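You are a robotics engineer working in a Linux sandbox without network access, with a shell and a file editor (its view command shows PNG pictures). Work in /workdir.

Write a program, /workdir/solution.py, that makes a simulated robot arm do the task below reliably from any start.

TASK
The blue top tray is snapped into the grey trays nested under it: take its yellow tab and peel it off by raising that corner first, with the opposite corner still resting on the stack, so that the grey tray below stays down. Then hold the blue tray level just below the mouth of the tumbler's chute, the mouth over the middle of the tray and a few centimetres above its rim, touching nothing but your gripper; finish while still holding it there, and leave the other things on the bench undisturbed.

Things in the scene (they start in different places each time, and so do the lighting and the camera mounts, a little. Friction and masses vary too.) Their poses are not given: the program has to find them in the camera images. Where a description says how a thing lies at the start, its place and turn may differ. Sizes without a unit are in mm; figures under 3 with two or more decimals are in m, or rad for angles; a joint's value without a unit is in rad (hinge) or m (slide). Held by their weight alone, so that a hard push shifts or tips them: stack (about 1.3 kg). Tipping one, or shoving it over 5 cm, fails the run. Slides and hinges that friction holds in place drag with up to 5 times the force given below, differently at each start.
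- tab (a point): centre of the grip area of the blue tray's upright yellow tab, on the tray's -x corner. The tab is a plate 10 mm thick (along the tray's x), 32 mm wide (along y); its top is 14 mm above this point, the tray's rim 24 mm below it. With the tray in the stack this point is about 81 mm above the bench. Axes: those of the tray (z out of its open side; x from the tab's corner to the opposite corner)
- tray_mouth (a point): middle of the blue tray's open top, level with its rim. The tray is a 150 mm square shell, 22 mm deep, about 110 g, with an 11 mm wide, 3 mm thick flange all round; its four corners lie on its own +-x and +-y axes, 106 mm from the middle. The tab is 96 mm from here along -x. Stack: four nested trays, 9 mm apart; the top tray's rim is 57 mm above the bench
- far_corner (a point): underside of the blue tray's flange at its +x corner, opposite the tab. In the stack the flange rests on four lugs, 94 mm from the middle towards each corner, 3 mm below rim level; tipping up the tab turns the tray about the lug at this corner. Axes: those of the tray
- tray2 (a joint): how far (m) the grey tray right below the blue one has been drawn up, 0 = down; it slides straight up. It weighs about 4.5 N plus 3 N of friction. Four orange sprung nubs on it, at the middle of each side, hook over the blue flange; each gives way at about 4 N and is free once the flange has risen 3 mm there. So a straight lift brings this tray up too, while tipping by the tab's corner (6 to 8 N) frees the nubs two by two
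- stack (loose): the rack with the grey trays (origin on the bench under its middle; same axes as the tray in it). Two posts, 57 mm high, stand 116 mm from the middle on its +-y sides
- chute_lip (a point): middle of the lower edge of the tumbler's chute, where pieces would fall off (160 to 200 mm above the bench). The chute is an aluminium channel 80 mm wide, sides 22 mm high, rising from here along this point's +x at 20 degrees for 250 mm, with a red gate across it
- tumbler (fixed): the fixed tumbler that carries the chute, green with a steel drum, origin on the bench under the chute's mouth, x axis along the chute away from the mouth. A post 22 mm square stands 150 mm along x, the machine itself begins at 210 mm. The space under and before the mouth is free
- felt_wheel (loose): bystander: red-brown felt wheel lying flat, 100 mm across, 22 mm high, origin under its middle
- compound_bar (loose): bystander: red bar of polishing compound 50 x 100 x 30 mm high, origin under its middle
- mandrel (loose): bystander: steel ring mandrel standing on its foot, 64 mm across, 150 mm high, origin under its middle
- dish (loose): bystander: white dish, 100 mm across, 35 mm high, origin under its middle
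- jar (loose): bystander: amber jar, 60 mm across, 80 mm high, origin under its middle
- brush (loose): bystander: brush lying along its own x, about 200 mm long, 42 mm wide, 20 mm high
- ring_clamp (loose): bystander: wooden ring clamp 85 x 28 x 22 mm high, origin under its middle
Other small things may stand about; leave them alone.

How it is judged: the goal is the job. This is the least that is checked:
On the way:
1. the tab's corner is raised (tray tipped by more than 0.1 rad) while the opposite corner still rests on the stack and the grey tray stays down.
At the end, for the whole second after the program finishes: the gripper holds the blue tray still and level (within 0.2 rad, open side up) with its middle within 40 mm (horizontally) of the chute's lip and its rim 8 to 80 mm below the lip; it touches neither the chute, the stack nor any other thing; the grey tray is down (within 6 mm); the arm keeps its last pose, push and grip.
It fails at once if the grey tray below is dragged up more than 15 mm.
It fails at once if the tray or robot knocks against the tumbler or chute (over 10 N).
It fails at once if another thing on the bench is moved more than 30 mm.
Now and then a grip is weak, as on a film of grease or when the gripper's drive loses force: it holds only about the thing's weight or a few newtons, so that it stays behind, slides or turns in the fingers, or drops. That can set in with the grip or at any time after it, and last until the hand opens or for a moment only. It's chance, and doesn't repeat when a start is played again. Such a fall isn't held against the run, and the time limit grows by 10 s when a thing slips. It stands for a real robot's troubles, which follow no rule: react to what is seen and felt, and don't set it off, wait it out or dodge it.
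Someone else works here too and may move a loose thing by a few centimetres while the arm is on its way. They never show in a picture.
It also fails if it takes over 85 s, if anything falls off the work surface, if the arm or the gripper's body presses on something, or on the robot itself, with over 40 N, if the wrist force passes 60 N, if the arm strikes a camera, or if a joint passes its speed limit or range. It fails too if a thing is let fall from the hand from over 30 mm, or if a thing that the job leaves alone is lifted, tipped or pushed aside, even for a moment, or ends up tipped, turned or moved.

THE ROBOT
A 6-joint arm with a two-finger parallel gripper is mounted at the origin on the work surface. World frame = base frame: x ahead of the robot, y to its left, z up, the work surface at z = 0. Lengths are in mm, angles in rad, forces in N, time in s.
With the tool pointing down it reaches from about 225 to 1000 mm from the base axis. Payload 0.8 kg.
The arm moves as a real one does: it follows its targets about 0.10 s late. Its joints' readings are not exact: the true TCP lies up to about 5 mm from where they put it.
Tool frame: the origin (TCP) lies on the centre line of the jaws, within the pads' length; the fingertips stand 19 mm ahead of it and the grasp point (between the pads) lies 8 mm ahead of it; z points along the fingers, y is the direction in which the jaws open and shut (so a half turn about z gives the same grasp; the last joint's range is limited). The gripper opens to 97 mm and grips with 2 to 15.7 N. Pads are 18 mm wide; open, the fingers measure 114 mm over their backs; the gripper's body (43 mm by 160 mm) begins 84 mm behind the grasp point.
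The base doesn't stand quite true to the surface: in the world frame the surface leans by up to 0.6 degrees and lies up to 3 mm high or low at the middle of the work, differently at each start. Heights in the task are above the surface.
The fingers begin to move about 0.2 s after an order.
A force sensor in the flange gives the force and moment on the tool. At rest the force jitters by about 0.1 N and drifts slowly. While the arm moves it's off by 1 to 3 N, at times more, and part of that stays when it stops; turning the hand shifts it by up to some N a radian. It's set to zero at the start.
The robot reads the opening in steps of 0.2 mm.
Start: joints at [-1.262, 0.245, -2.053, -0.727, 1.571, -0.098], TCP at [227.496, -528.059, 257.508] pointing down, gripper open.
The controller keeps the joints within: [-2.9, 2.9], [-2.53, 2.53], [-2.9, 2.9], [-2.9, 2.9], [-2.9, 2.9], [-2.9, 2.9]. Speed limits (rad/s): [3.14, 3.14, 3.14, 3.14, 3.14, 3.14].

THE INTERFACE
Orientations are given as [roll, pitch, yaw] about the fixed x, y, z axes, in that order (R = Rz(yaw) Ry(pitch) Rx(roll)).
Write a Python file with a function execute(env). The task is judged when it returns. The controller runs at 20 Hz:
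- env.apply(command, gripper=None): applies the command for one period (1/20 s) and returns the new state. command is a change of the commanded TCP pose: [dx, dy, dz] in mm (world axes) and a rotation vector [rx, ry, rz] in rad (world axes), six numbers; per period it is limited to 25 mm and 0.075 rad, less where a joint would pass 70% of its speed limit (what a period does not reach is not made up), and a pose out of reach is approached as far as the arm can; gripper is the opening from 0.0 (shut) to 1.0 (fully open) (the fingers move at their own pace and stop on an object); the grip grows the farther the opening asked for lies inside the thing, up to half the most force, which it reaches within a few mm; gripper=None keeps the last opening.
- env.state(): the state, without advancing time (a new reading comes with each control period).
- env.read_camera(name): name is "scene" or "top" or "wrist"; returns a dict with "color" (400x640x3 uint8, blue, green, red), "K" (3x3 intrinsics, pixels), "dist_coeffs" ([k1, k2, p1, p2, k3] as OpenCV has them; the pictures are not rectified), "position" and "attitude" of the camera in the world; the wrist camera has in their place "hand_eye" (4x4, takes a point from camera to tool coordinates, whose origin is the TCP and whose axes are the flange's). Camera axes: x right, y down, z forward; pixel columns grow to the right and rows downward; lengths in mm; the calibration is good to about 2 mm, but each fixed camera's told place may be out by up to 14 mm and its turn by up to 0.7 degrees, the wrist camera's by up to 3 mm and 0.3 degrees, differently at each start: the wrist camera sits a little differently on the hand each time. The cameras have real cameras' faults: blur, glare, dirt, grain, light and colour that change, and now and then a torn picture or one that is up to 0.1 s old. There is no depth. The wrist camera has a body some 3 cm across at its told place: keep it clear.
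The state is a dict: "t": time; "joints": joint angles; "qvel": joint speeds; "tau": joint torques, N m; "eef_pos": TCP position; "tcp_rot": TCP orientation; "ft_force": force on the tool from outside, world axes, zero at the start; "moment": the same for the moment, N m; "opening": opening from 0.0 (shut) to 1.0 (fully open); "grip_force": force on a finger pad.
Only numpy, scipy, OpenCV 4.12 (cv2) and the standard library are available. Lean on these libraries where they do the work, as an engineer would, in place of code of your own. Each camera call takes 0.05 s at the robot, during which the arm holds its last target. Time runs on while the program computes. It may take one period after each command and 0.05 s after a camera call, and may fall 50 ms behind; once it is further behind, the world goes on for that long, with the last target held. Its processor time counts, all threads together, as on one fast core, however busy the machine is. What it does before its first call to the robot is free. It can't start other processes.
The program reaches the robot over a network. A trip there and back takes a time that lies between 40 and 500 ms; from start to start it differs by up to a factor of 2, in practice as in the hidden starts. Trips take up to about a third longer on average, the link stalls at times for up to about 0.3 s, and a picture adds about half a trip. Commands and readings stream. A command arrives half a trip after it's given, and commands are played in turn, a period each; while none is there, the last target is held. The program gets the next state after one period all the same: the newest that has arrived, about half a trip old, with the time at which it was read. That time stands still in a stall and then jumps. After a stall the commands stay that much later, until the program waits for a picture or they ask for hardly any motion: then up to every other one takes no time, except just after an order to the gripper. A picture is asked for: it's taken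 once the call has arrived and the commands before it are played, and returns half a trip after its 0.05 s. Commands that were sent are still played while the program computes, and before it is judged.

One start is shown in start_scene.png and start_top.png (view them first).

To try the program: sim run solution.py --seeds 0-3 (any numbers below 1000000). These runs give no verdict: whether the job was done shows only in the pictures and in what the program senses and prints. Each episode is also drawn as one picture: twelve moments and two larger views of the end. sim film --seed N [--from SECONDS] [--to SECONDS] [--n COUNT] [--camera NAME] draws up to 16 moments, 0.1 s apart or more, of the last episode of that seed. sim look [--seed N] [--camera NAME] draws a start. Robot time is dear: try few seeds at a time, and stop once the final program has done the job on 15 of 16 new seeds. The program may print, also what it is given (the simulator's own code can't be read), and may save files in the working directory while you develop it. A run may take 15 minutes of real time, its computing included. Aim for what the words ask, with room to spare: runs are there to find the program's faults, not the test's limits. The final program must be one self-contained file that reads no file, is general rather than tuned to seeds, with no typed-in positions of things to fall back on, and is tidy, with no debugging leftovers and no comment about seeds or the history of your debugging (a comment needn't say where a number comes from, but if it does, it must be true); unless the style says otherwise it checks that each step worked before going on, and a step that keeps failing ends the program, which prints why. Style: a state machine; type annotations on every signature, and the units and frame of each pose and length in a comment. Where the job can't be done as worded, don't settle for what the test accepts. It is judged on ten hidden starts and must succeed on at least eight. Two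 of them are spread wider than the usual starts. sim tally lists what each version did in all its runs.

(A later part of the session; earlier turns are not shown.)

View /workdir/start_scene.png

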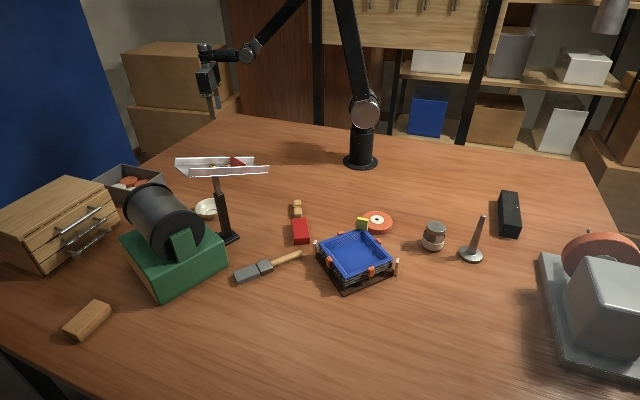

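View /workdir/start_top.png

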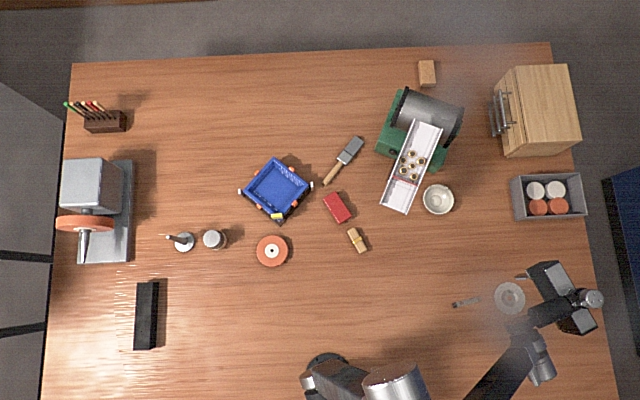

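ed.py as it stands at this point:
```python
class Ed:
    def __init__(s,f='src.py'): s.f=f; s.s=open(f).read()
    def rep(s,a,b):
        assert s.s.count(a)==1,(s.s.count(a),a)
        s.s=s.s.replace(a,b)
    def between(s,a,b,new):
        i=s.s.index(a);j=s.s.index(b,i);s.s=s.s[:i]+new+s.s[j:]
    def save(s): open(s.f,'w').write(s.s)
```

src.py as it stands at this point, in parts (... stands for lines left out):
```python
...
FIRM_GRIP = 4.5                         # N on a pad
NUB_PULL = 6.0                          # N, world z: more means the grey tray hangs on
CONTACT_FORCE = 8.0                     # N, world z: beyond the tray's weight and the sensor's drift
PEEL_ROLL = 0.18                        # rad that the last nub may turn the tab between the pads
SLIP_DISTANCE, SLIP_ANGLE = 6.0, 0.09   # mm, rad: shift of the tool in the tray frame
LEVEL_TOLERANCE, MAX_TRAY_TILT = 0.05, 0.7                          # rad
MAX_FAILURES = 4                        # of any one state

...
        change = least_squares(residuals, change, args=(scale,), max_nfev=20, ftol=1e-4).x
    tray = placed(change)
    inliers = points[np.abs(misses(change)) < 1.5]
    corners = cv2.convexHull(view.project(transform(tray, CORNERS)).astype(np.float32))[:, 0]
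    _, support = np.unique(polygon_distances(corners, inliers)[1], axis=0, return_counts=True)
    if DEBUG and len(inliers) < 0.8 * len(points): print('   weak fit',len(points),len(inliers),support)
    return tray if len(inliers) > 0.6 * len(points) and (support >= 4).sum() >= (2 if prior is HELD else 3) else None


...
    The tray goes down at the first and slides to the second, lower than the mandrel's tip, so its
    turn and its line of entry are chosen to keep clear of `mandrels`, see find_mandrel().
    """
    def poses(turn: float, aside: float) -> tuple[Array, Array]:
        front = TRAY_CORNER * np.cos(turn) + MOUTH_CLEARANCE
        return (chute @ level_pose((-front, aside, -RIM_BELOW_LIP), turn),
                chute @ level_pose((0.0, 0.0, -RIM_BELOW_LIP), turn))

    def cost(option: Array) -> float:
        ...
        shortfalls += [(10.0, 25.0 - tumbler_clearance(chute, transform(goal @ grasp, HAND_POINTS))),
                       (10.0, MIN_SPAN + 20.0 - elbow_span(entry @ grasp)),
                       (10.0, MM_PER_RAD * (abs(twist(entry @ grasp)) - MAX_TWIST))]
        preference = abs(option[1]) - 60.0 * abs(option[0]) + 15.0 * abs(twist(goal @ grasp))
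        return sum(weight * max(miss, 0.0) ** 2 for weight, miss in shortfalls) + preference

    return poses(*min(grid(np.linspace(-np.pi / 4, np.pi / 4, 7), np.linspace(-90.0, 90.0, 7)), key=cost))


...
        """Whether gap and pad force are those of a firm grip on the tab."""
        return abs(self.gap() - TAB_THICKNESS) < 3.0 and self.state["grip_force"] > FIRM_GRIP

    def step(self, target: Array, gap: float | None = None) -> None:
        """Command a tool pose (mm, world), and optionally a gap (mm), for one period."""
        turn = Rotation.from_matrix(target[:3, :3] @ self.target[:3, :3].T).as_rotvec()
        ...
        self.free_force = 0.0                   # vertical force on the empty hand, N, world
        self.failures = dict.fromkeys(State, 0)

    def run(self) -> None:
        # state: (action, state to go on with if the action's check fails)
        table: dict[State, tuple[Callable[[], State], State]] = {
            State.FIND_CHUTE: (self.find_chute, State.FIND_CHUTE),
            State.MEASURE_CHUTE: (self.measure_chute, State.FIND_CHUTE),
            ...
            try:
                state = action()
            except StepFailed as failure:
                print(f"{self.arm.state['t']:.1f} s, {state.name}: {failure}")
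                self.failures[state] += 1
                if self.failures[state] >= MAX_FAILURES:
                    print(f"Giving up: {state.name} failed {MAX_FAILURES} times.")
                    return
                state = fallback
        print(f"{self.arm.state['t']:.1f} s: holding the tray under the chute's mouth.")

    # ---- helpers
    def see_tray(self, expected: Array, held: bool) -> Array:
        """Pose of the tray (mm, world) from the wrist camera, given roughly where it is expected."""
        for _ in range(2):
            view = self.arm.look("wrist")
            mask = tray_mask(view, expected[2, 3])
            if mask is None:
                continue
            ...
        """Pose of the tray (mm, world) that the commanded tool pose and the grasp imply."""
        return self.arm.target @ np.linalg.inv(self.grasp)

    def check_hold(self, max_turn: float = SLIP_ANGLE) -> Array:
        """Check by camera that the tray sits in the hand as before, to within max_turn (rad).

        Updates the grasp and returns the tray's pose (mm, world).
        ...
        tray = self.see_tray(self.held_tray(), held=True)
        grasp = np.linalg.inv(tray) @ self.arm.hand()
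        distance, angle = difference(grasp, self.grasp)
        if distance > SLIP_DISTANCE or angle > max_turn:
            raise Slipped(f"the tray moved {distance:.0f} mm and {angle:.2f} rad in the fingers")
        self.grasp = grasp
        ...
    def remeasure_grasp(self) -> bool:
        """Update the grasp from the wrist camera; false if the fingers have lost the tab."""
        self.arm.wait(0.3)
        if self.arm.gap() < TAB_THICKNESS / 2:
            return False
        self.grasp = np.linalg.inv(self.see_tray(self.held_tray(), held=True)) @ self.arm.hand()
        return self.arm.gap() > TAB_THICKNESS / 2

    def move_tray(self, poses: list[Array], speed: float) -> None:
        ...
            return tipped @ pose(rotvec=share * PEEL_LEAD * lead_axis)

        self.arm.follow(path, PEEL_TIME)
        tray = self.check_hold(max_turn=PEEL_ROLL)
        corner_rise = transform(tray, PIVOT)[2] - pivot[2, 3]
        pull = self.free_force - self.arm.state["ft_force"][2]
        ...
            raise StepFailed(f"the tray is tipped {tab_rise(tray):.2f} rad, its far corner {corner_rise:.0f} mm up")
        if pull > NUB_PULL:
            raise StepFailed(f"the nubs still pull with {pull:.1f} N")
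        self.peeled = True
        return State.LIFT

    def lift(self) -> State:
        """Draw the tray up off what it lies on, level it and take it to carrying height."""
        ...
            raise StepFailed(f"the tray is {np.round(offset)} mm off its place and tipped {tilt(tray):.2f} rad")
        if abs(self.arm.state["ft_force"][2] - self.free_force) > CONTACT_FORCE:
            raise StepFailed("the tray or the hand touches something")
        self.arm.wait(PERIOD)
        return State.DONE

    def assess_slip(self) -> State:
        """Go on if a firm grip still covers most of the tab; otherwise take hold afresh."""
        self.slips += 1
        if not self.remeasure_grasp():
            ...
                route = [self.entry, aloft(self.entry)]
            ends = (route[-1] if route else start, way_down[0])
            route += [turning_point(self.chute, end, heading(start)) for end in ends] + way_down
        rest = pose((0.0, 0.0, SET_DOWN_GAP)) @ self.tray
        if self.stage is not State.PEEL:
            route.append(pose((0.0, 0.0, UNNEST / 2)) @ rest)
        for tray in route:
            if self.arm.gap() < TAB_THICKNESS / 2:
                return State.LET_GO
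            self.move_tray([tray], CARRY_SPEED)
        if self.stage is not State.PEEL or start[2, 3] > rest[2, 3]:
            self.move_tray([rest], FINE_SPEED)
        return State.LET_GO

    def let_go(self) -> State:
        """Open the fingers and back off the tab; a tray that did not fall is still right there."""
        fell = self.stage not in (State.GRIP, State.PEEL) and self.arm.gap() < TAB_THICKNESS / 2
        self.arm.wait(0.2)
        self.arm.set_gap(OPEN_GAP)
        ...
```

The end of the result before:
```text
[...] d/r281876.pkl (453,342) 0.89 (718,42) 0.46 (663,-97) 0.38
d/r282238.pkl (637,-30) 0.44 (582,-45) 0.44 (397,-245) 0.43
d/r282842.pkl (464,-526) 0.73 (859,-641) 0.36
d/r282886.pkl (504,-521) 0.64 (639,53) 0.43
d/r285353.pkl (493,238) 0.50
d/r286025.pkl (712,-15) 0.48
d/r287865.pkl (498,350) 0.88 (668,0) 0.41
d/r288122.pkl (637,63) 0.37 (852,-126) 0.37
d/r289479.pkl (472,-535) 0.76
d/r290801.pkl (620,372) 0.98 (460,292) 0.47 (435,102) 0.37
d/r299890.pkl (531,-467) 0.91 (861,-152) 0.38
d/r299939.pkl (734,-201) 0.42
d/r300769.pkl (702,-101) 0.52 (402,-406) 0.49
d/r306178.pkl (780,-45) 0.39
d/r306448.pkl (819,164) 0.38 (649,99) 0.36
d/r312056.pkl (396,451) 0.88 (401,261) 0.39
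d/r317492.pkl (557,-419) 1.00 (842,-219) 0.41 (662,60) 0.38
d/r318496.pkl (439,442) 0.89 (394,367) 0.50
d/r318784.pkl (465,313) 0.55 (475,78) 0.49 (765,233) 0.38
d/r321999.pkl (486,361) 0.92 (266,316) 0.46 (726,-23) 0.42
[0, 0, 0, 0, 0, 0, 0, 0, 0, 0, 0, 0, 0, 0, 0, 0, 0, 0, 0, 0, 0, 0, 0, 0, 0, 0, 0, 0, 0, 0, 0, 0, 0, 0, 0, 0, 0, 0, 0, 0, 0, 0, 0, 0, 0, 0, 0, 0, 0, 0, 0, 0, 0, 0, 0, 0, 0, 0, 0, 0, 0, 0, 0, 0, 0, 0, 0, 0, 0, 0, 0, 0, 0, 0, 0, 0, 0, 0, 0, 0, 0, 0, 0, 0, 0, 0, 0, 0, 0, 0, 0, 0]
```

```bash
cd /workdir; python3 - <<'E'
from ed import *
import re
e=Ed()
e.rep("def poses(turn: float, aside: float)","def poses(turn: float, aside: float, off_centre: float)")
e.rep("level_pose((0.0, 0.0, -RIM_BELOW_LIP), turn))","level_pose((0.0, off_centre, -RIM_BELOW_LIP), turn))")
e.rep("preference = abs(option[1]) - 60.0 * abs(option[0]) + 15.0 * abs(twist(goal @ grasp))","preference = np.abs(option) @ (-60.0, 1.0, 8.0) + 15.0 * abs(twist(goal @ grasp))")
e.rep("    return poses(*min(grid(np.linspace(-np.pi / 4, np.pi / 4, 7), np.linspace(-90.0, 90.0, 7)), key=cost))","""    options = grid(np.linspace(-np.pi / 4, np.pi / 4, 7), np.linspace(-90.0, 90.0, 7), (0.0, -12.0, 12.0))
    return poses(*min(options, key=cost))""")
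e.between("        rest = pose((0.0, 0.0, SET_DOWN_GAP))","    def let_go",'''        rest = pose((0.0, 0.0, SET_DOWN_GAP)) @ self.tray
        if self.stage is not State.PEEL:
            route += [pose((0.0, 0.0, UNNEST / 2)) @ rest, rest]
        elif start[2, 3] > rest[2, 3]:
            route.append(rest)
        for tray in route:
            if self.arm.lost_tab():
                break
            self.move_tray([tray], FINE_SPEED if tray is rest else CARRY_SPEED)
        return State.LET_GO

''')
e.rep("    def step(self, target",'''    def lost_tab(self) -> bool:
        """Whether the fingers have shut on nothing."""
        return self.gap() < TAB_THICKNESS / 2

    def step(self, target''')
e.rep("        if self.arm.gap() < TAB_THICKNESS / 2:\n            return False","        if self.arm.lost_tab():\n            return False")
e.rep("return self.arm.gap() > TAB_THICKNESS / 2","return not self.arm.lost_tab()")
e.rep("and self.arm.gap() < TAB_THICKNESS / 2","and self.arm.lost_tab()")
e.rep("max_turn: float = SLIP_ANGLE","max_shift: float = SLIP_DISTANCE, max_turn: float = SLIP_ANGLE")
e.rep("to within max_turn (rad).","to within max_shift (mm) and max_turn (rad).")
e.rep("if distance > SLIP_DISTANCE or","if distance > max_shift or")
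e.rep("check_hold(max_turn=PEEL_ROLL)","check_hold(PEEL_SHIFT, PEEL_ROLL)")
e.rep("PEEL_ROLL = 0.18                        # rad that the last nub may turn the tab between the pads","PEEL_SHIFT, PEEL_ROLL = 7.0, 0.18       # mm, rad: the same for the peel, whose last nub may roll the tray")
e.rep("SLIP_DISTANCE, SLIP_ANGLE = 6.0, 0.09   # mm, rad: shift of the tool in the tray frame\n","")
e.rep("PEEL_SHIFT, PEEL_ROLL = ","SLIP_DISTANCE, SLIP_ANGLE = 4.0, 0.09   # mm, rad: shift of the tool in the tray frame between checks\nPEEL_SHIFT, PEEL_ROLL = ")
e.rep("""    corners = cv2.convexHull(view.project(transform(tray, CORNERS)).astype(np.float32))[:, 0]
""","""    if len(inliers) < 0.6 * len(points):
        return None
    corners = cv2.convexHull(view.project(transform(tray, CORNERS)).astype(np.float32))[:, 0]
""")
e.rep("len(inliers) > 0.6 * len(points) and ","")
e.rep("        self.peeled = True\n","""        self.peeled = True
        self.report(f"peeled to {tab_rise(tray):.2f} rad, far corner {corner_rise:+.0f} mm, pull {pull:+.1f} N")
""")
e.rep("        self.arm.wait(PERIOD)\n        return State.DONE","""        self.arm.wait(PERIOD)
        from_lip = tray[:3, 3] - self.lip[:3]
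        self.report(f"done: middle {np.hypot(*from_lip[:2]):.0f} mm from the lip, rim {-from_lip[2]:.0f} mm below it, "
                    f"tilt {tilt(tray):.2f} rad")
        return State.DONE""")
e.rep("""        print(f"{self.arm.state['t']:.1f} s: holding the tray under the chute's mouth.")\n""","")
e.rep("""print(f"{self.arm.state['t']:.1f} s, {state.name}: {failure}")""","""self.report(f"{state.name} failed: {failure}")""")
e.rep("""print(f"Giving up: {state.name} failed {MAX_FAILURES} times.")""","""self.report(f"giving up: {state.name} failed {MAX_FAILURES} times")""")
e.rep("    # ---- helpers\n",'''    # ---- helpers
    def report(self, message: str) -> None:
        """Print a message with the robot's time."""
        print(f"{self.arm.state['t']:5.1f} s  {message}")

''')
e.rep("    def run(self) -> None:\n",'    def run(self) -> None:\n        """Step through the states until the job is done or one state has failed too often."""\n')
e.save()
s=open('src.py').read()
s=re.sub(r"(?m)^ *if DEBUG.*\n","",s).replace("DEBUG=0\n","")
s=re.sub(r"def desc\(T\):\n.*\n\n\n","",s)
s=re.sub(r"\n{4,}","\n\n\n",s)
open('solution.py','w').write(s)
E
awk 'length>120{print FILENAME": "FNR": "length}' solution.py; python3 -m pyflakes solution.py; cat solution.py
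```

```text
solution.py: 207: 122
solution.py: 436: 122
solution.py: 511: 122
"""Peel the blue tray off its stack and hold it under the mouth of the tumbler's chute.

Lengths are in mm, angles in rad, forces in N, times in s. A pose is a 4x4 matrix that takes
points from the named frame to the world (robot base) frame, unless a comment says otherwise.
  tray frame:  origin in the middle of the rim, x from the tab to the far corner, z out of the tray
  chute frame: origin in the middle of the lip, x level and away from the mouth, z up
  tool frame:  origin at the TCP, y along the jaws' travel, z along the fingers
"""
from __future__ import annotations

from dataclasses import dataclass
from enum import Enum, auto
from typing import Any, Callable

import cv2
import numpy as np
from scipy.ndimage import map_coordinates
from scipy.optimize import least_squares, minimize
from scipy.spatial.transform import Rotation

Array = np.ndarray


def grid(*axes: Any) -> Array:
    """All combinations of the values on the axes, one per row."""
    return np.stack(np.meshgrid(*axes, indexing="ij"), -1).reshape(-1, len(axes))


# ---- Tray (mm, tray frame)
TRAY_CORNER = 106.07                    # middle to a corner
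CORNERS = TRAY_CORNER * np.array([[1.0, 0, 0], [0, 1, 0], [-1, 0, 0], [0, -1, 0]])
FLANGE_THICKNESS = 3.0
TAB_X, TAB_TOP, TAB_THICKNESS = -96.0, 38.0, 10.0
PIVOT = np.array([94.0, 0.0, -3.0])     # the lug under the far corner
STACK_RIM = 57.0                        # mm above the bench, tray in the stack

# ---- Chute (mm from the lip: along its floor, across it, square to its floor)
CHUTE_SLOPE = np.radians(20.0)
CHUTE_HALF_WIDTH, CHUTE_SIDE = 40.0, 22.0
GATE_ALONG, GATE_TOP = 82.0, 27.0
CHANNEL_BOX = ((0.0, -40.0, -4.0), (250.0, 40.0, 28.0))

# ---- Tumbler and mandrel
POST_BOX = ((139.0, -11.0, -250.0), (161.0, 11.0, 55.0))            # mm, chute frame
MACHINE_BOX = ((210.0, -120.0, -250.0), (450.0, 120.0, 110.0))      # mm, chute frame
MACHINE_AHEAD = 270.0                   # mm, chute x of the green that shows from above
MACHINE_HEIGHT = 80.0                   # mm, world z of the same
LIP_HEIGHTS = (160.0, 205.0)            # mm, world z: where the search for the lip looks
MANDREL_HEIGHT, MANDREL_FOOT_HEIGHT, MANDREL_FOOT_RADIUS = 150.0, 12.0, 32.0    # mm

# ---- Robot
PERIOD = 0.05                           # s
MAX_OPENING = 97.0                      # mm
SHOULDER_HEIGHT, ARM_OFFSET = 245.5, 56.5                           # mm: world z; out of the arm's plane
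WRIST_LINK, HAND_LENGTH = 147.5, 192.0                              # mm: joint 4 to hand axis; joint 5 to TCP
MIN_SPAN = 148.0                        # mm from joint 2 to joint 4 that keeps the elbow within its range
MIN_REACH = 250.0                       # mm from the base axis, for viewpoints
MAX_TWIST = 2.5                         # rad, see twist()
BODY_ROW = 283                          # row of the wrist picture where the hand's body begins
FINGER_OUTLINE = ((12.0, 10.0, 23.0), (15.0, 14.0, -65.0))          # mm, tool: half width, thickness, z
HAND_POINTS = np.vstack([               # mm, tool frame: fingers, body, wrist camera, wrist
    grid((-10.0, 10.0), (-36.0, 0.0, 36.0), (19.0, -10.0, -40.0)),
    grid((-22.0, 22.0), np.linspace(-80.0, 80.0, 7), (-76.0, -110.0, -145.0)),
    grid((50.0, 85.0), (-42.0, -6.0), (-118.0, -152.0)),
    grid((-35.0, 35.0), (-35.0, 35.0), (-180.0, -220.0))])

# ---- Plan
CHUTE_VIEWPOINTS = ((-118.0, -35.0, 390.0), (-50.0, 30.0, 310.0))   # TCP, mm: chute x, y; world z
OVERVIEW_HEIGHT = 345.0                 # mm, world z of the TCP: the fingers clear the whole tumbler
CARRY_HEIGHT = 200.0                    # mm, world z of the rim: the tray clears the mandrel
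GRASP_HEIGHT = 27.0                     # mm, tray z of the TCP: fingertips 8 mm above the rim
HOVER = 52.0                            # mm along tray z from the grasp: fingertips clear the tab
DIP = 6.0                               # mm along tray z that the open fingers go beyond the grasp
UNNEST = 80.0                           # mm, world z: rise of the tab that frees the tray of the one below
SET_DOWN_GAP = 10.0                     # mm, world z: above its seat the tray clears the nubs
MOUTH_CLEARANCE = 35.0                  # mm, level distance kept between tray and chute on the way
RIM_BELOW_LIP = 35.0                    # mm, world z
OPEN_GAP = 55.0                         # mm between the pads
PEEL_ANGLE, PEEL_LEAD = 0.22, 0.02      # rad
PEEL_TIME = 3.0                         # s
DRAW_BACK = 3.5                         # mm along tray -x
DRAW_BACK_ANGLES = (0.05, 0.11)         # rad of tipping between which the tray is drawn back
FREE_SPEED, CARRY_SPEED, FINE_SPEED = 400.0, 220.0, 100.0           # mm/s
MM_PER_RAD = 300.0                      # path length that a turn of the hand counts as

# ---- Priors of the tray fit, see fit_tray()
FREE = np.full(6, 0.01)
LEVEL = np.array([0.01, 0.01, 0.01, 10.0, 10.0, 0.01])
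HELD = np.array([1.0, 0.3, 0.3, 0.3, 0.3, 0.6])                     # the pads fix the tab's plane

# ---- Checks
MIN_CHUTE_SCORE = 0.4
MIN_OUTLINE = 30                        # points on the tray's edge
FIRM_GRIP = 4.5                         # N on a pad
NUB_PULL = 6.0                          # N, world z: more means the grey tray hangs on
CONTACT_FORCE = 8.0                     # N, world z: beyond the tray's weight and the sensor's drift
SLIP_DISTANCE, SLIP_ANGLE = 4.0, 0.09   # mm, rad: shift of the tool in the tray frame between checks
PEEL_SHIFT, PEEL_ROLL = 7.0, 0.18       # mm, rad: the same for the peel, whose last nub may roll the tray
LEVEL_TOLERANCE, MAX_TRAY_TILT = 0.05, 0.7                          # rad
MAX_FAILURES = 4                        # of any one state


class StepFailed(Exception):
    """A step's check did not pass."""


class Slipped(StepFailed):
    """The tray has moved in the fingers or left them."""


# ------------------------------------------------------------------------------------ geometry
def pose(position: Any = (0.0, 0.0, 0.0), rotvec: Any = (0.0, 0.0, 0.0)) -> Array:
    """Pose from a position (mm) and a rotation vector (rad), both in the parent frame."""
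    result = np.eye(4)
    result[:3, :3] = cv2.Rodrigues(np.array(rotvec, float))[0]
    result[:3, 3] = position
    return result


def pose_from_rpy(position: Any, rpy: Any) -> Array:
    """Pose from a position (mm) and roll, pitch, yaw (rad), both in the parent frame."""
    return pose(position, Rotation.from_euler("xyz", rpy).as_rotvec())


def level_pose(position: Any, yaw: float) -> Array:
    """Pose with z up at a position (mm) and yaw (rad) in the parent frame."""
    return pose(position, (0.0, 0.0, yaw))


def transform(frame: Array, points: Any) -> Array:
    """Points (..., 3; mm) given in `frame`, expressed in its parent frame."""
    return np.asarray(points) @ frame[:3, :3].T + frame[:3, 3]


def heading(frame: Array) -> float:
    """Yaw (rad) of a frame's x axis in its parent frame."""
    return float(np.arctan2(frame[1, 0], frame[0, 0]))


def tilt(frame: Array) -> float:
    """Angle (rad) between a frame's z axis and its parent's."""
    return float(np.arccos(np.clip(frame[2, 2], -1.0, 1.0)))


def tab_rise(tray: Array) -> float:
    """Angle (rad) by which a tray (pose in mm, world) is tipped with its tab's corner up."""
    return float(np.arcsin(-tray[2, 0]))


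def wrap(angle: float) -> float:
    """The same angle within -pi..pi (rad)."""
    return (angle + np.pi) % (2 * np.pi) - np.pi


def difference(a: Array, b: Array) -> tuple[float, float]:
    """Distance (mm) and angle (rad) between two poses in the same parent frame."""
    turn = Rotation.from_matrix(a[:3, :3] @ b[:3, :3].T).magnitude()
    return float(np.linalg.norm(a[:3, 3] - b[:3, 3])), float(turn)


# ---------------------------------------------------------------------------------- perception
@dataclass
class View:
    """A rectified picture and where it was taken from."""
    image: Array                # BGR, float32
    intrinsics: Array           # 3x3, pixels
    camera: Array               # pose of the camera, mm, world
    blind: Array                # true for pixels that the robot's own hand covers

    def project(self, points: Array) -> Array:
        """Pixels (..., 2) of points (..., 3; mm, world)."""
        rays = (points - self.camera[:3, 3]) @ (self.intrinsics @ self.camera[:3, :3].T).T
        return rays[..., :2] / np.maximum(rays[..., 2:], 1.0)

    def on_plane(self, pixels: Array, height: float) -> Array:
        """Points (n, 3; mm, world) where the pixels' rays meet the plane z = height (mm, world)."""
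        rays = np.c_[pixels, np.ones(len(pixels))] @ (self.camera[:3, :3] @ np.linalg.inv(self.intrinsics)).T
        return self.camera[:3, 3] + rays * (height - self.camera[2, 3]) / np.minimum(rays[:, 2:], -1e-6)

    def sample(self, feature: Array, points: Array) -> Array:
        """Values of a feature image at points (n, m, 3; mm, world); NaN where they are out of sight."""
        visible = np.where(self.blind, np.float32(np.nan), feature)
        pixels = self.project(points).astype(np.float32)
        return cv2.remap(visible, pixels, None, cv2.INTER_LINEAR, borderValue=np.nan)

    def log_channels(self, blur: float) -> tuple[Array, Array, Array]:
        """Logarithms of blue, green and red after a blur (pixels); their differences ignore shade."""
        return cv2.split(np.log(cv2.GaussianBlur(self.image, (0, 0), blur) + 12.0))

    def pixels_per_mm(self, point: Array) -> float:
        """Scale of the picture at a point (mm, world)."""
        depth = (point - self.camera[:3, 3]) @ self.camera[:3, 2]
        return float(self.intrinsics[0, 0] / max(depth, 100.0))


def make_view(shot: dict[str, Any], hand: Array, gap: float) -> View:
    """View from a camera reading, the tool's pose (mm, world) and the jaws' gap (mm) at the time."""
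    image = shot["color"]
    if np.any(shot["dist_coeffs"]):
        image = cv2.undistort(image, shot["K"], shot["dist_coeffs"])
    on_hand = "hand_eye" in shot
    camera = hand @ shot["hand_eye"] if on_hand else pose_from_rpy(shot["position"], shot["attitude"])
    view = View(image.astype(np.float32), shot["K"], camera, np.zeros(image.shape[:2], np.uint8))
    if on_hand:
        view.blind[BODY_ROW:] = 1
        for side in (-1.0, 1.0):
            finger = np.vstack([grid((-x, x), side * (gap / 2 + np.array([-4.0, y])), [z]) for x, y, z in FINGER_OUTLINE])
            cv2.fillConvexPoly(view.blind, cv2.convexHull(view.project(transform(hand, finger)).astype(np.int32)), 1)
    return view


def in_workspace(point: Array) -> bool:
    """Whether a point (mm, world) lies in the part of the bench the arm can work on."""
    return bool(point[0] > 50.0 and abs(point[1]) < 700.0 and 150.0 < np.hypot(*point[:2]) < 1150.0)


def find_blob(view: View, mask: Array, height: float, reach: float, min_area: float) -> Array | None:
    """Mask of the largest blob in the workspace, with the pieces within `reach` (mm) of its middle.

    The blobs are taken to lie at z = height (mm, world); min_area is in mm^2.
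    """
    mask = cv2.morphologyEx(mask.astype(np.uint8), cv2.MORPH_OPEN, np.ones((3, 3), np.uint8))
    count, labels, stats, middles = cv2.connectedComponentsWithStats(mask)
    places = view.on_plane(middles, height)
    areas = stats[:, cv2.CC_STAT_AREA]
    blobs = [i for i in range(1, count) if areas[i] > 20 and in_workspace(places[i])]
    if not blobs:
        return None
    main = max(blobs, key=lambda i: areas[i])
    if areas[main] < min_area * view.pixels_per_mm(places[main]) ** 2:
        return None
    pieces = [i for i in blobs if areas[i] > 0.08 * areas[main] and np.linalg.norm(places[i] - places[main]) < reach]
    return np.isin(labels, pieces).astype(np.uint8)


def tray_mask(view: View, height: float) -> Array | None:
    """Mask of the blue tray, taken to lie near z = height (mm, world)."""
    blue, green, red = view.log_channels(1.0)
    blueness = np.minimum(blue - green + 0.25 * (green - red), blue - red)
    blueness[view.blind > 0] = 0.0
    rough = find_blob(view, blueness > 0.16, height, 130.0, 2500.0)
    if rough is None:
        return None
    excess = cv2.GaussianBlur(view.image @ np.float32([1.0, -0.7, -0.3]), (0, 0), 1.0)
    is_blue = blueness > max(0.14, 0.33 * np.median(blueness[rough > 0]))
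    return find_blob(view, is_blue & (excess > 0.2 * np.median(excess[rough > 0])), height, 130.0, 2500.0)


def outline_points(view: View, mask: Array) -> Array:
    """Sub-pixel points (n, 2) where a blue mask's outline is a sharp edge and lies on its convex hull."""
    points = np.vstack(cv2.findContours(mask, cv2.RETR_EXTERNAL, cv2.CHAIN_APPROX_NONE)[0])[::2, 0]
    cut_off = cv2.dilate(view.blind, np.ones((7, 7), np.uint8), borderValue=1)
    points = points[cut_off[points[:, 1], points[:, 0]] == 0]
    if len(points) < MIN_OUTLINE:
        return points
    soft = cv2.GaussianBlur(mask.astype(np.float32), (0, 0), 2.0)
    normals = -np.stack([cv2.Sobel(soft, -1, *order)[points[:, 1], points[:, 0]] for order in ((1, 0), (0, 1))], -1)
    normals /= np.linalg.norm(normals, axis=1, keepdims=True) + 1e-9
    blue, green, red = cv2.split(cv2.GaussianBlur(view.image, (0, 0), 0.7))
    steps = np.arange(-4.0, 4.01, 0.5)
    rays = points[:, None] + steps[:, None] * normals[:, None]
    profiles = map_coordinates(blue - 0.7 * green - 0.3 * red, [rays[..., 1], rays[..., 0]], order=1)
    falls = np.maximum(-np.diff(profiles, axis=1), 0.0) + 1e-3
    points = points + normals * (falls ** 2 @ (steps[1:] - 0.25) / (falls ** 2).sum(1))[:, None]
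    points = points[falls.max(1) > 0.25 * np.median(falls.max(1))]
    return points[polygon_distances(cv2.convexHull(points.astype(np.float32))[:, 0], points)[0] > -2.5]


def polygon_distances(hull: Array, points: Array) -> tuple[Array, Array]:
    """Signed distances (outside positive) of points (n, 2) from a convex hull, and its normals there."""
    edges = np.roll(hull, -1, axis=0) - hull
    normals = np.c_[edges[:, 1], -edges[:, 0]] / np.maximum(np.linalg.norm(edges, axis=1), 1e-9)[:, None]
    distances = points @ normals.T - (hull * normals).sum(1)
    return distances.max(1), normals[distances.argmax(1)]


def guess_tray(view: View, mask: Array, height: float) -> Array:
    """Level pose (mm, world) of the square round a tray mask at z = height; any corner may be its x."""
    outline = np.vstack(cv2.findContours(mask, cv2.RETR_EXTERNAL, cv2.CHAIN_APPROX_SIMPLE)[0])[:, 0]
    middle, _, degrees = cv2.minAreaRect(view.on_plane(outline, height)[:, :2].astype(np.float32))
    return level_pose((*middle, height), np.radians(degrees + 45.0))


def face_tab(view: View, tray: Array) -> Array | None:
    """The tray's pose (mm, world) turned by quarters so that -x has the yellow tab; None if unseen."""
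    blue, green, red = view.log_channels(0.6)
    yellowness = green - blue - 2.0 * np.abs(green - red + 0.05)
    turns = [tray @ level_pose((0, 0, 0), k * np.pi / 2) for k in range(4)]
< truncated lines 292-678 >
....failures = dict.fromkeys(State, 0)

    def run(self) -> None:
        """Step through the states until the job is done or one state has failed too often."""
        # state: (action, state to go on with if the action's check fails)
        table: dict[State, tuple[Callable[[], State], State]] = {
            State.FIND_CHUTE: (self.find_chute, State.FIND_CHUTE),
            State.MEASURE_CHUTE: (self.measure_chute, State.FIND_CHUTE),
            State.FIND_TRAY: (self.find_tray, State.FIND_TRAY),
            State.REACH: (self.reach, State.FIND_TRAY),
            State.GRIP: (self.grip, State.LET_GO),
            State.PEEL: (self.peel, State.ASSESS_SLIP),
            State.LIFT: (self.lift, State.ASSESS_SLIP),
            State.CARRY: (self.carry, State.ASSESS_SLIP),
            State.LOWER: (self.lower, State.ASSESS_SLIP),
            State.PRESENT: (self.present, State.ASSESS_SLIP),
            State.ASSESS_SLIP: (self.assess_slip, State.SET_DOWN),
            State.SET_DOWN: (self.set_down, State.LET_GO),
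            State.LET_GO: (self.let_go, State.LET_GO),
        }
        state = State.FIND_CHUTE
        while state is not State.DONE:
            action, fallback = table[state]
            self.arm.watch_grip = state in HOLDING
            if state in HOLDING or state is State.GRIP:
                self.stage = state
            try:
                state = action()
            except StepFailed as failure:
                self.report(f"{state.name} failed: {failure}")
                self.failures[state] += 1
                if self.failures[state] >= MAX_FAILURES:
                    self.report(f"giving up: {state.name} failed {MAX_FAILURES} times")
                    return
                state = fallback

    # ---- helpers
    def report(self, message: str) -> None:
        """Print a message with the robot's time."""
        print(f"{self.arm.state['t']:5.1f} s  {message}")

    def see_tray(self, expected: Array, held: bool) -> Array:
        """Pose of the tray (mm, world) from the wrist camera, given roughly where it is expected."""
        for _ in range(2):
            view = self.arm.look("wrist")
            mask = tray_mask(view, expected[2, 3])
            if mask is None:
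                continue
            tray = fit_tray(view, mask, expected, HELD) if held else fit_lying_tray(view, mask, expected, self.seated)
            if tray is not None:
                return tray
        raise StepFailed("the wrist camera does not see the tray where it should be")

    def held_tray(self) -> Array:
        """Pose of the tray (mm, world) that the commanded tool pose and the grasp imply."""
        return self.arm.target @ np.linalg.inv(self.grasp)

    def check_hold(self, max_shift: float = SLIP_DISTANCE, max_turn: float = SLIP_ANGLE) -> Array:
        """Check by camera that the tray sits in the hand as before, to within max_shift (mm) and max_turn (rad).

        Updates the grasp and returns the tray's pose (mm, world).
        """
        tray = self.see_tray(self.held_tray(), held=True)
        grasp = np.linalg.inv(tray) @ self.arm.hand()
        distance, angle = difference(grasp, self.grasp)
        if distance > max_shift or angle > max_turn:
            raise Slipped(f"the tray moved {distance:.0f} mm and {angle:.2f} rad in the fingers")
        self.grasp = grasp
        return tray

    def remeasure_grasp(self) -> bool:
        """Update the grasp from the wrist camera; false if the fingers have lost the tab."""
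        self.arm.wait(0.3)
        if self.arm.lost_tab():
            return False
        self.grasp = np.linalg.inv(self.see_tray(self.held_tray(), held=True)) @ self.arm.hand()
        return not self.arm.lost_tab()

    def move_tray(self, poses: list[Array], speed: float) -> None:
        """Take the held tray through poses (mm, world) at up to `speed` (mm/s)."""
        for tray in poses:
            self.arm.move(tray @ self.grasp, speed)

    def on_stack(self) -> bool:
        """Whether the tray lies in or on the stack, where the nubs may hold it."""
        offset = self.tray[:3, 3] - self.stack[:3, 3]
        return not self.peeled or (np.hypot(*offset[:2]) < 12.0 and abs(offset[2]) < 15.0)

    # ---- states
    def find_chute(self) -> State:
        """Find the chute roughly: from the top camera, or else from the wrist high above the bench."""
        attempt = self.failures[State.FIND_CHUTE] + self.failures[State.MEASURE_CHUTE]
        view = self.arm.look("scene" if attempt % 2 else "top")
        machine = find_machine(view)
        if attempt > 0:
            away = 0.0 if machine is None else bearing(machine)
            spot = transform(level_pose((0, 0, 0), away), (520.0, 0.0, OVERVIEW_HEIGHT + 110.0))
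            self.arm.move(hand_down(spot, away), FREE_SPEED)
            view = self.arm.look("wrist")
            seen = find_machine(view)
            machine = machine if seen is None else seen
        if machine is None:
            raise StepFailed("no green machine in the picture")
        self.lip, score = fit_chute([view], guess_chute(view, machine), 14.0)
        if score < MIN_CHUTE_SCORE:
            raise StepFailed("no chute beside the green machine")
        self.lip[:3] = view.on_plane(view.project(self.lip[None, :3]), np.mean(LIP_HEIGHTS))[0]
        return State.MEASURE_CHUTE

    def measure_chute(self) -> State:
        """Measure the lip from two wrist pictures, each of which must show it, and spot the mandrel."""
        self.arm.step(self.arm.target, OPEN_GAP)
        views = []
        for spot in CHUTE_VIEWPOINTS:
            below_lip = level_pose((*self.lip[:2], 0.0), self.lip[3])
            self.arm.move(below_lip @ hand_down(spot, 0.0), FREE_SPEED)
            views.append(self.arm.look("wrist"))
            self.lip, score = fit_chute(views, self.lip, 42.0 if len(views) == 1 else 14.0)
            if score < MIN_CHUTE_SCORE:
                raise StepFailed("the wrist camera does not confirm the chute")
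        self.chute = level_pose(self.lip[:3], self.lip[3])
        self.mandrels = find_mandrel(views, self.lip)
        return State.FIND_TRAY

    def find_tray(self) -> State:
        """Find the tray in any camera, then its pose and its tab from above with the wrist camera."""
        self.arm.rise(OVERVIEW_HEIGHT, FREE_SPEED)
        attempt = self.failures[State.FIND_TRAY]
        for camera in np.roll(["wrist", "top", "scene"], -attempt):
            view = self.arm.look(str(camera))
            mask = tray_mask(view, STACK_RIM)
            if mask is not None:
                break
        else:
            raise StepFailed("no camera sees the blue tray")
        middle = guess_tray(view, mask, STACK_RIM)[:3, 3]
        near_chute = np.linalg.norm(middle[:2] - self.lip[:2]) < 170.0
        away = self.lip[3] if near_chute else bearing(middle)
        spot = transform(level_pose((*middle[:2], 0.0), away),
                         (-220.0 if near_chute else -90.0, 50.0 * ((attempt + 1) % 3 - 1), OVERVIEW_HEIGHT))
        spot[:2] *= max(1.0, MIN_REACH / np.linalg.norm(spot[:2]))
        self.arm.move(hand_down(spot, away), FREE_SPEED)
        view = self.arm.look("wrist")
        mask = tray_mask(view, STACK_RIM)
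        tray = None if mask is None else fit_lying_tray(view, mask, guess_tray(view, mask, STACK_RIM), self.seated)
        if tray is None:
            raise StepFailed("the tray's outline is not clear from above")
        tray = face_tab(view, tray)
        if tray is None or tilt(tray) > MAX_TRAY_TILT:
            raise StepFailed("the tray does not lie with its tab up")
        self.tray = tray
        return State.REACH

    def reach(self) -> State:
        """Bring the open fingers round the tab, looking again on the way in case the tray was moved."""
        self.grasp = plan_grasp(self.tray, self.chute)
        hover = self.tray @ pose((0.0, 0.0, HOVER)) @ self.grasp
        self.arm.move(pose((0.0, 0.0, max(self.arm.target[2, 3] - hover[2, 3], 0.0))) @ hover, FREE_SPEED)
        for height, speed, tolerance in ((HOVER, FREE_SPEED, 10.0), (-DIP, FINE_SPEED, 4.0)):
            for _ in range(3):
                self.arm.move(self.tray @ pose((0.0, 0.0, height)) @ self.grasp, speed)
                tray = self.see_tray(self.tray, held=False)
                distance, angle = difference(tray @ self.grasp, self.tray @ self.grasp)
                self.tray = tray
                if distance < tolerance and angle < 0.06:
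                    break
                if height < HOVER and distance > 12.0:
                    raise StepFailed("the tray moved while the fingers came down")
            else:
                raise StepFailed("the tray's pose does not settle")
        if self.seated:
            self.stack = level_pose(self.tray[:3, 3], heading(self.tray))
        return State.GRIP

    def grip(self) -> State:
        """Come up to the grasp, so that the joints need not reverse when the peel begins, and shut the fingers."""
        self.free_force = float(self.arm.state["ft_force"][2])
        self.arm.move(self.tray @ self.grasp, FINE_SPEED)
        self.arm.set_gap(0.0)
        if not self.arm.holds_tab():
            raise StepFailed(f"no firm grip: gap {self.arm.gap():.1f} mm, {self.arm.state['grip_force']:.1f} N")
        self.slips = 0
        return State.PEEL if self.on_stack() else State.LIFT

    def peel(self) -> State:
        """Tip the tray about the lug at its far corner.

        The hand turns a little ahead, which keeps that corner down. Once the near nubs are free it
        draws the corner back a little on its lug, so that both far nubs let go and the tray is not twisted.
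        """
        self.seated = False
        start = self.arm.target
        pivot = self.tray @ pose(PIVOT)
        lead_axis = self.grasp[:3, :3].T @ (0.0, 1.0, 0.0)
        total = max(PEEL_ANGLE - tab_rise(self.tray), 0.0)

        def path(share: float) -> Array:
            angle = share * total
            back = np.interp(angle, DRAW_BACK_ANGLES, (0.0, DRAW_BACK))
            tipped = pivot @ pose((-back, 0.0, 0.0), (0.0, angle, 0.0)) @ np.linalg.inv(pivot) @ start
            return tipped @ pose(rotvec=share * PEEL_LEAD * lead_axis)

        self.arm.follow(path, PEEL_TIME)
        tray = self.check_hold(PEEL_SHIFT, PEEL_ROLL)
        corner_rise = transform(tray, PIVOT)[2] - pivot[2, 3]
        pull = self.free_force - self.arm.state["ft_force"][2]
        if tab_rise(tray) < 0.7 * PEEL_ANGLE or corner_rise > 8.0:
            raise StepFailed(f"the tray is tipped {tab_rise(tray):.2f} rad, its far corner {corner_rise:.0f} mm up")
        if pull > NUB_PULL:
            raise StepFailed(f"the nubs still pull with {pull:.1f} N")
        self.peeled = True
        self.report(f"peeled to {tab_rise(tray):.2f} rad, far corner {corner_rise:+.0f} mm, pull {pull:+.1f} N")
        return State.LIFT

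    def lift(self) -> State:
        """Draw the tray up off what it lies on, level it and take it to carrying height."""
        self.arm.rise((self.tray @ self.grasp)[2, 3] + UNNEST, FINE_SPEED)
        self.move_tray(way_up(self.chute, self.held_tray()), CARRY_SPEED)
        self.check_hold()
        return State.CARRY

    def carry(self) -> State:
        """Take the tray round the chute to above its entry point."""
        self.entry, self.goal = plan_entry(self.chute, self.grasp, self.mandrels)
        turn = turning_point(self.chute, self.held_tray(), heading(self.entry))
        self.move_tray([turn, aloft(self.entry)], CARRY_SPEED)
        return State.LOWER

    def lower(self) -> State:
        """Take the tray down before the mouth, and check the hold while the whole tray is in view."""
        self.move_tray([self.entry], CARRY_SPEED)
        self.check_hold()
        return State.PRESENT

    def present(self) -> State:
        """Slide the tray under the mouth and check that it hangs free and level in the right place."""
        self.move_tray([self.goal], CARRY_SPEED)
        tray = self.check_hold()
        offset = tray[:3, 3] - self.goal[:3, 3]
        if np.hypot(*offset[:2]) > 20.0 or abs(offset[2]) > 15.0 or tilt(tray) > 0.12:
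            raise StepFailed(f"the tray is {np.round(offset)} mm off its place and tipped {tilt(tray):.2f} rad")
        if abs(self.arm.state["ft_force"][2] - self.free_force) > CONTACT_FORCE:
            raise StepFailed("the tray or the hand touches something")
        self.arm.wait(PERIOD)
        from_lip = tray[:3, 3] - self.lip[:3]
        self.report(f"done: middle {np.hypot(*from_lip[:2]):.0f} mm from the lip, rim {-from_lip[2]:.0f} mm below it, "
                    f"tilt {tilt(tray):.2f} rad")
        return State.DONE

    def assess_slip(self) -> State:
        """Go on if a firm grip still covers most of the tab; otherwise take hold afresh."""
        self.slips += 1
        if not self.remeasure_grasp():
            return State.LET_GO
        off_tab = np.linalg.norm(self.grasp[:3, 3] - (TAB_X, 0.0, GRASP_HEIGHT))
        usable = self.arm.holds_tab() and off_tab < 12.0 and self.slips <= 2
        return self.stage if usable and self.stage is not State.PEEL else State.SET_DOWN

    def set_down(self) -> State:
        """Lower the tray to just above where it was picked from, or onto the stack once it has left there."""
        start = self.held_tray()
        route: list[Array] = []
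        if np.linalg.norm(start[:2, 3] - self.tray[:2, 3]) > 40.0:
            self.tray = self.stack
            way_down = way_up(self.chute, self.stack)[::-1]
            if self.stage is State.LIFT:
                route = way_up(self.chute, start)
            elif self.stage is not State.CARRY:
                route = [self.entry, aloft(self.entry)]
            ends = (route[-1] if route else start, way_down[0])
            route += [turning_point(self.chute, end, heading(start)) for end in ends] + way_down
        rest = pose((0.0, 0.0, SET_DOWN_GAP)) @ self.tray
        if self.stage is not State.PEEL:
            route += [pose((0.0, 0.0, UNNEST / 2)) @ rest, rest]
        elif start[2, 3] > rest[2, 3]:
            route.append(rest)
        for tray in route:
            if self.arm.lost_tab():
                break
            self.move_tray([tray], FINE_SPEED if tray is rest else CARRY_SPEED)
        return State.LET_GO

    def let_go(self) -> State:
        """Open the fingers and back off the tab; a tray that did not fall is still right there."""
        fell = self.stage not in (State.GRIP, State.PEEL) and self.arm.lost_tab()
        self.arm.wait(0.2)
        self.arm.set_gap(OPEN_GAP)
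        if self.arm.gap() < OPEN_GAP - 5.0:
            raise StepFailed("the fingers do not open")
        self.arm.move(self.arm.target @ pose((0.0, 0.0, -HOVER)), CARRY_SPEED)
        return State.FIND_TRAY if fell else State.REACH


def execute(env: Any) -> None:
    """Entry point."""
    Job(env).run()
```

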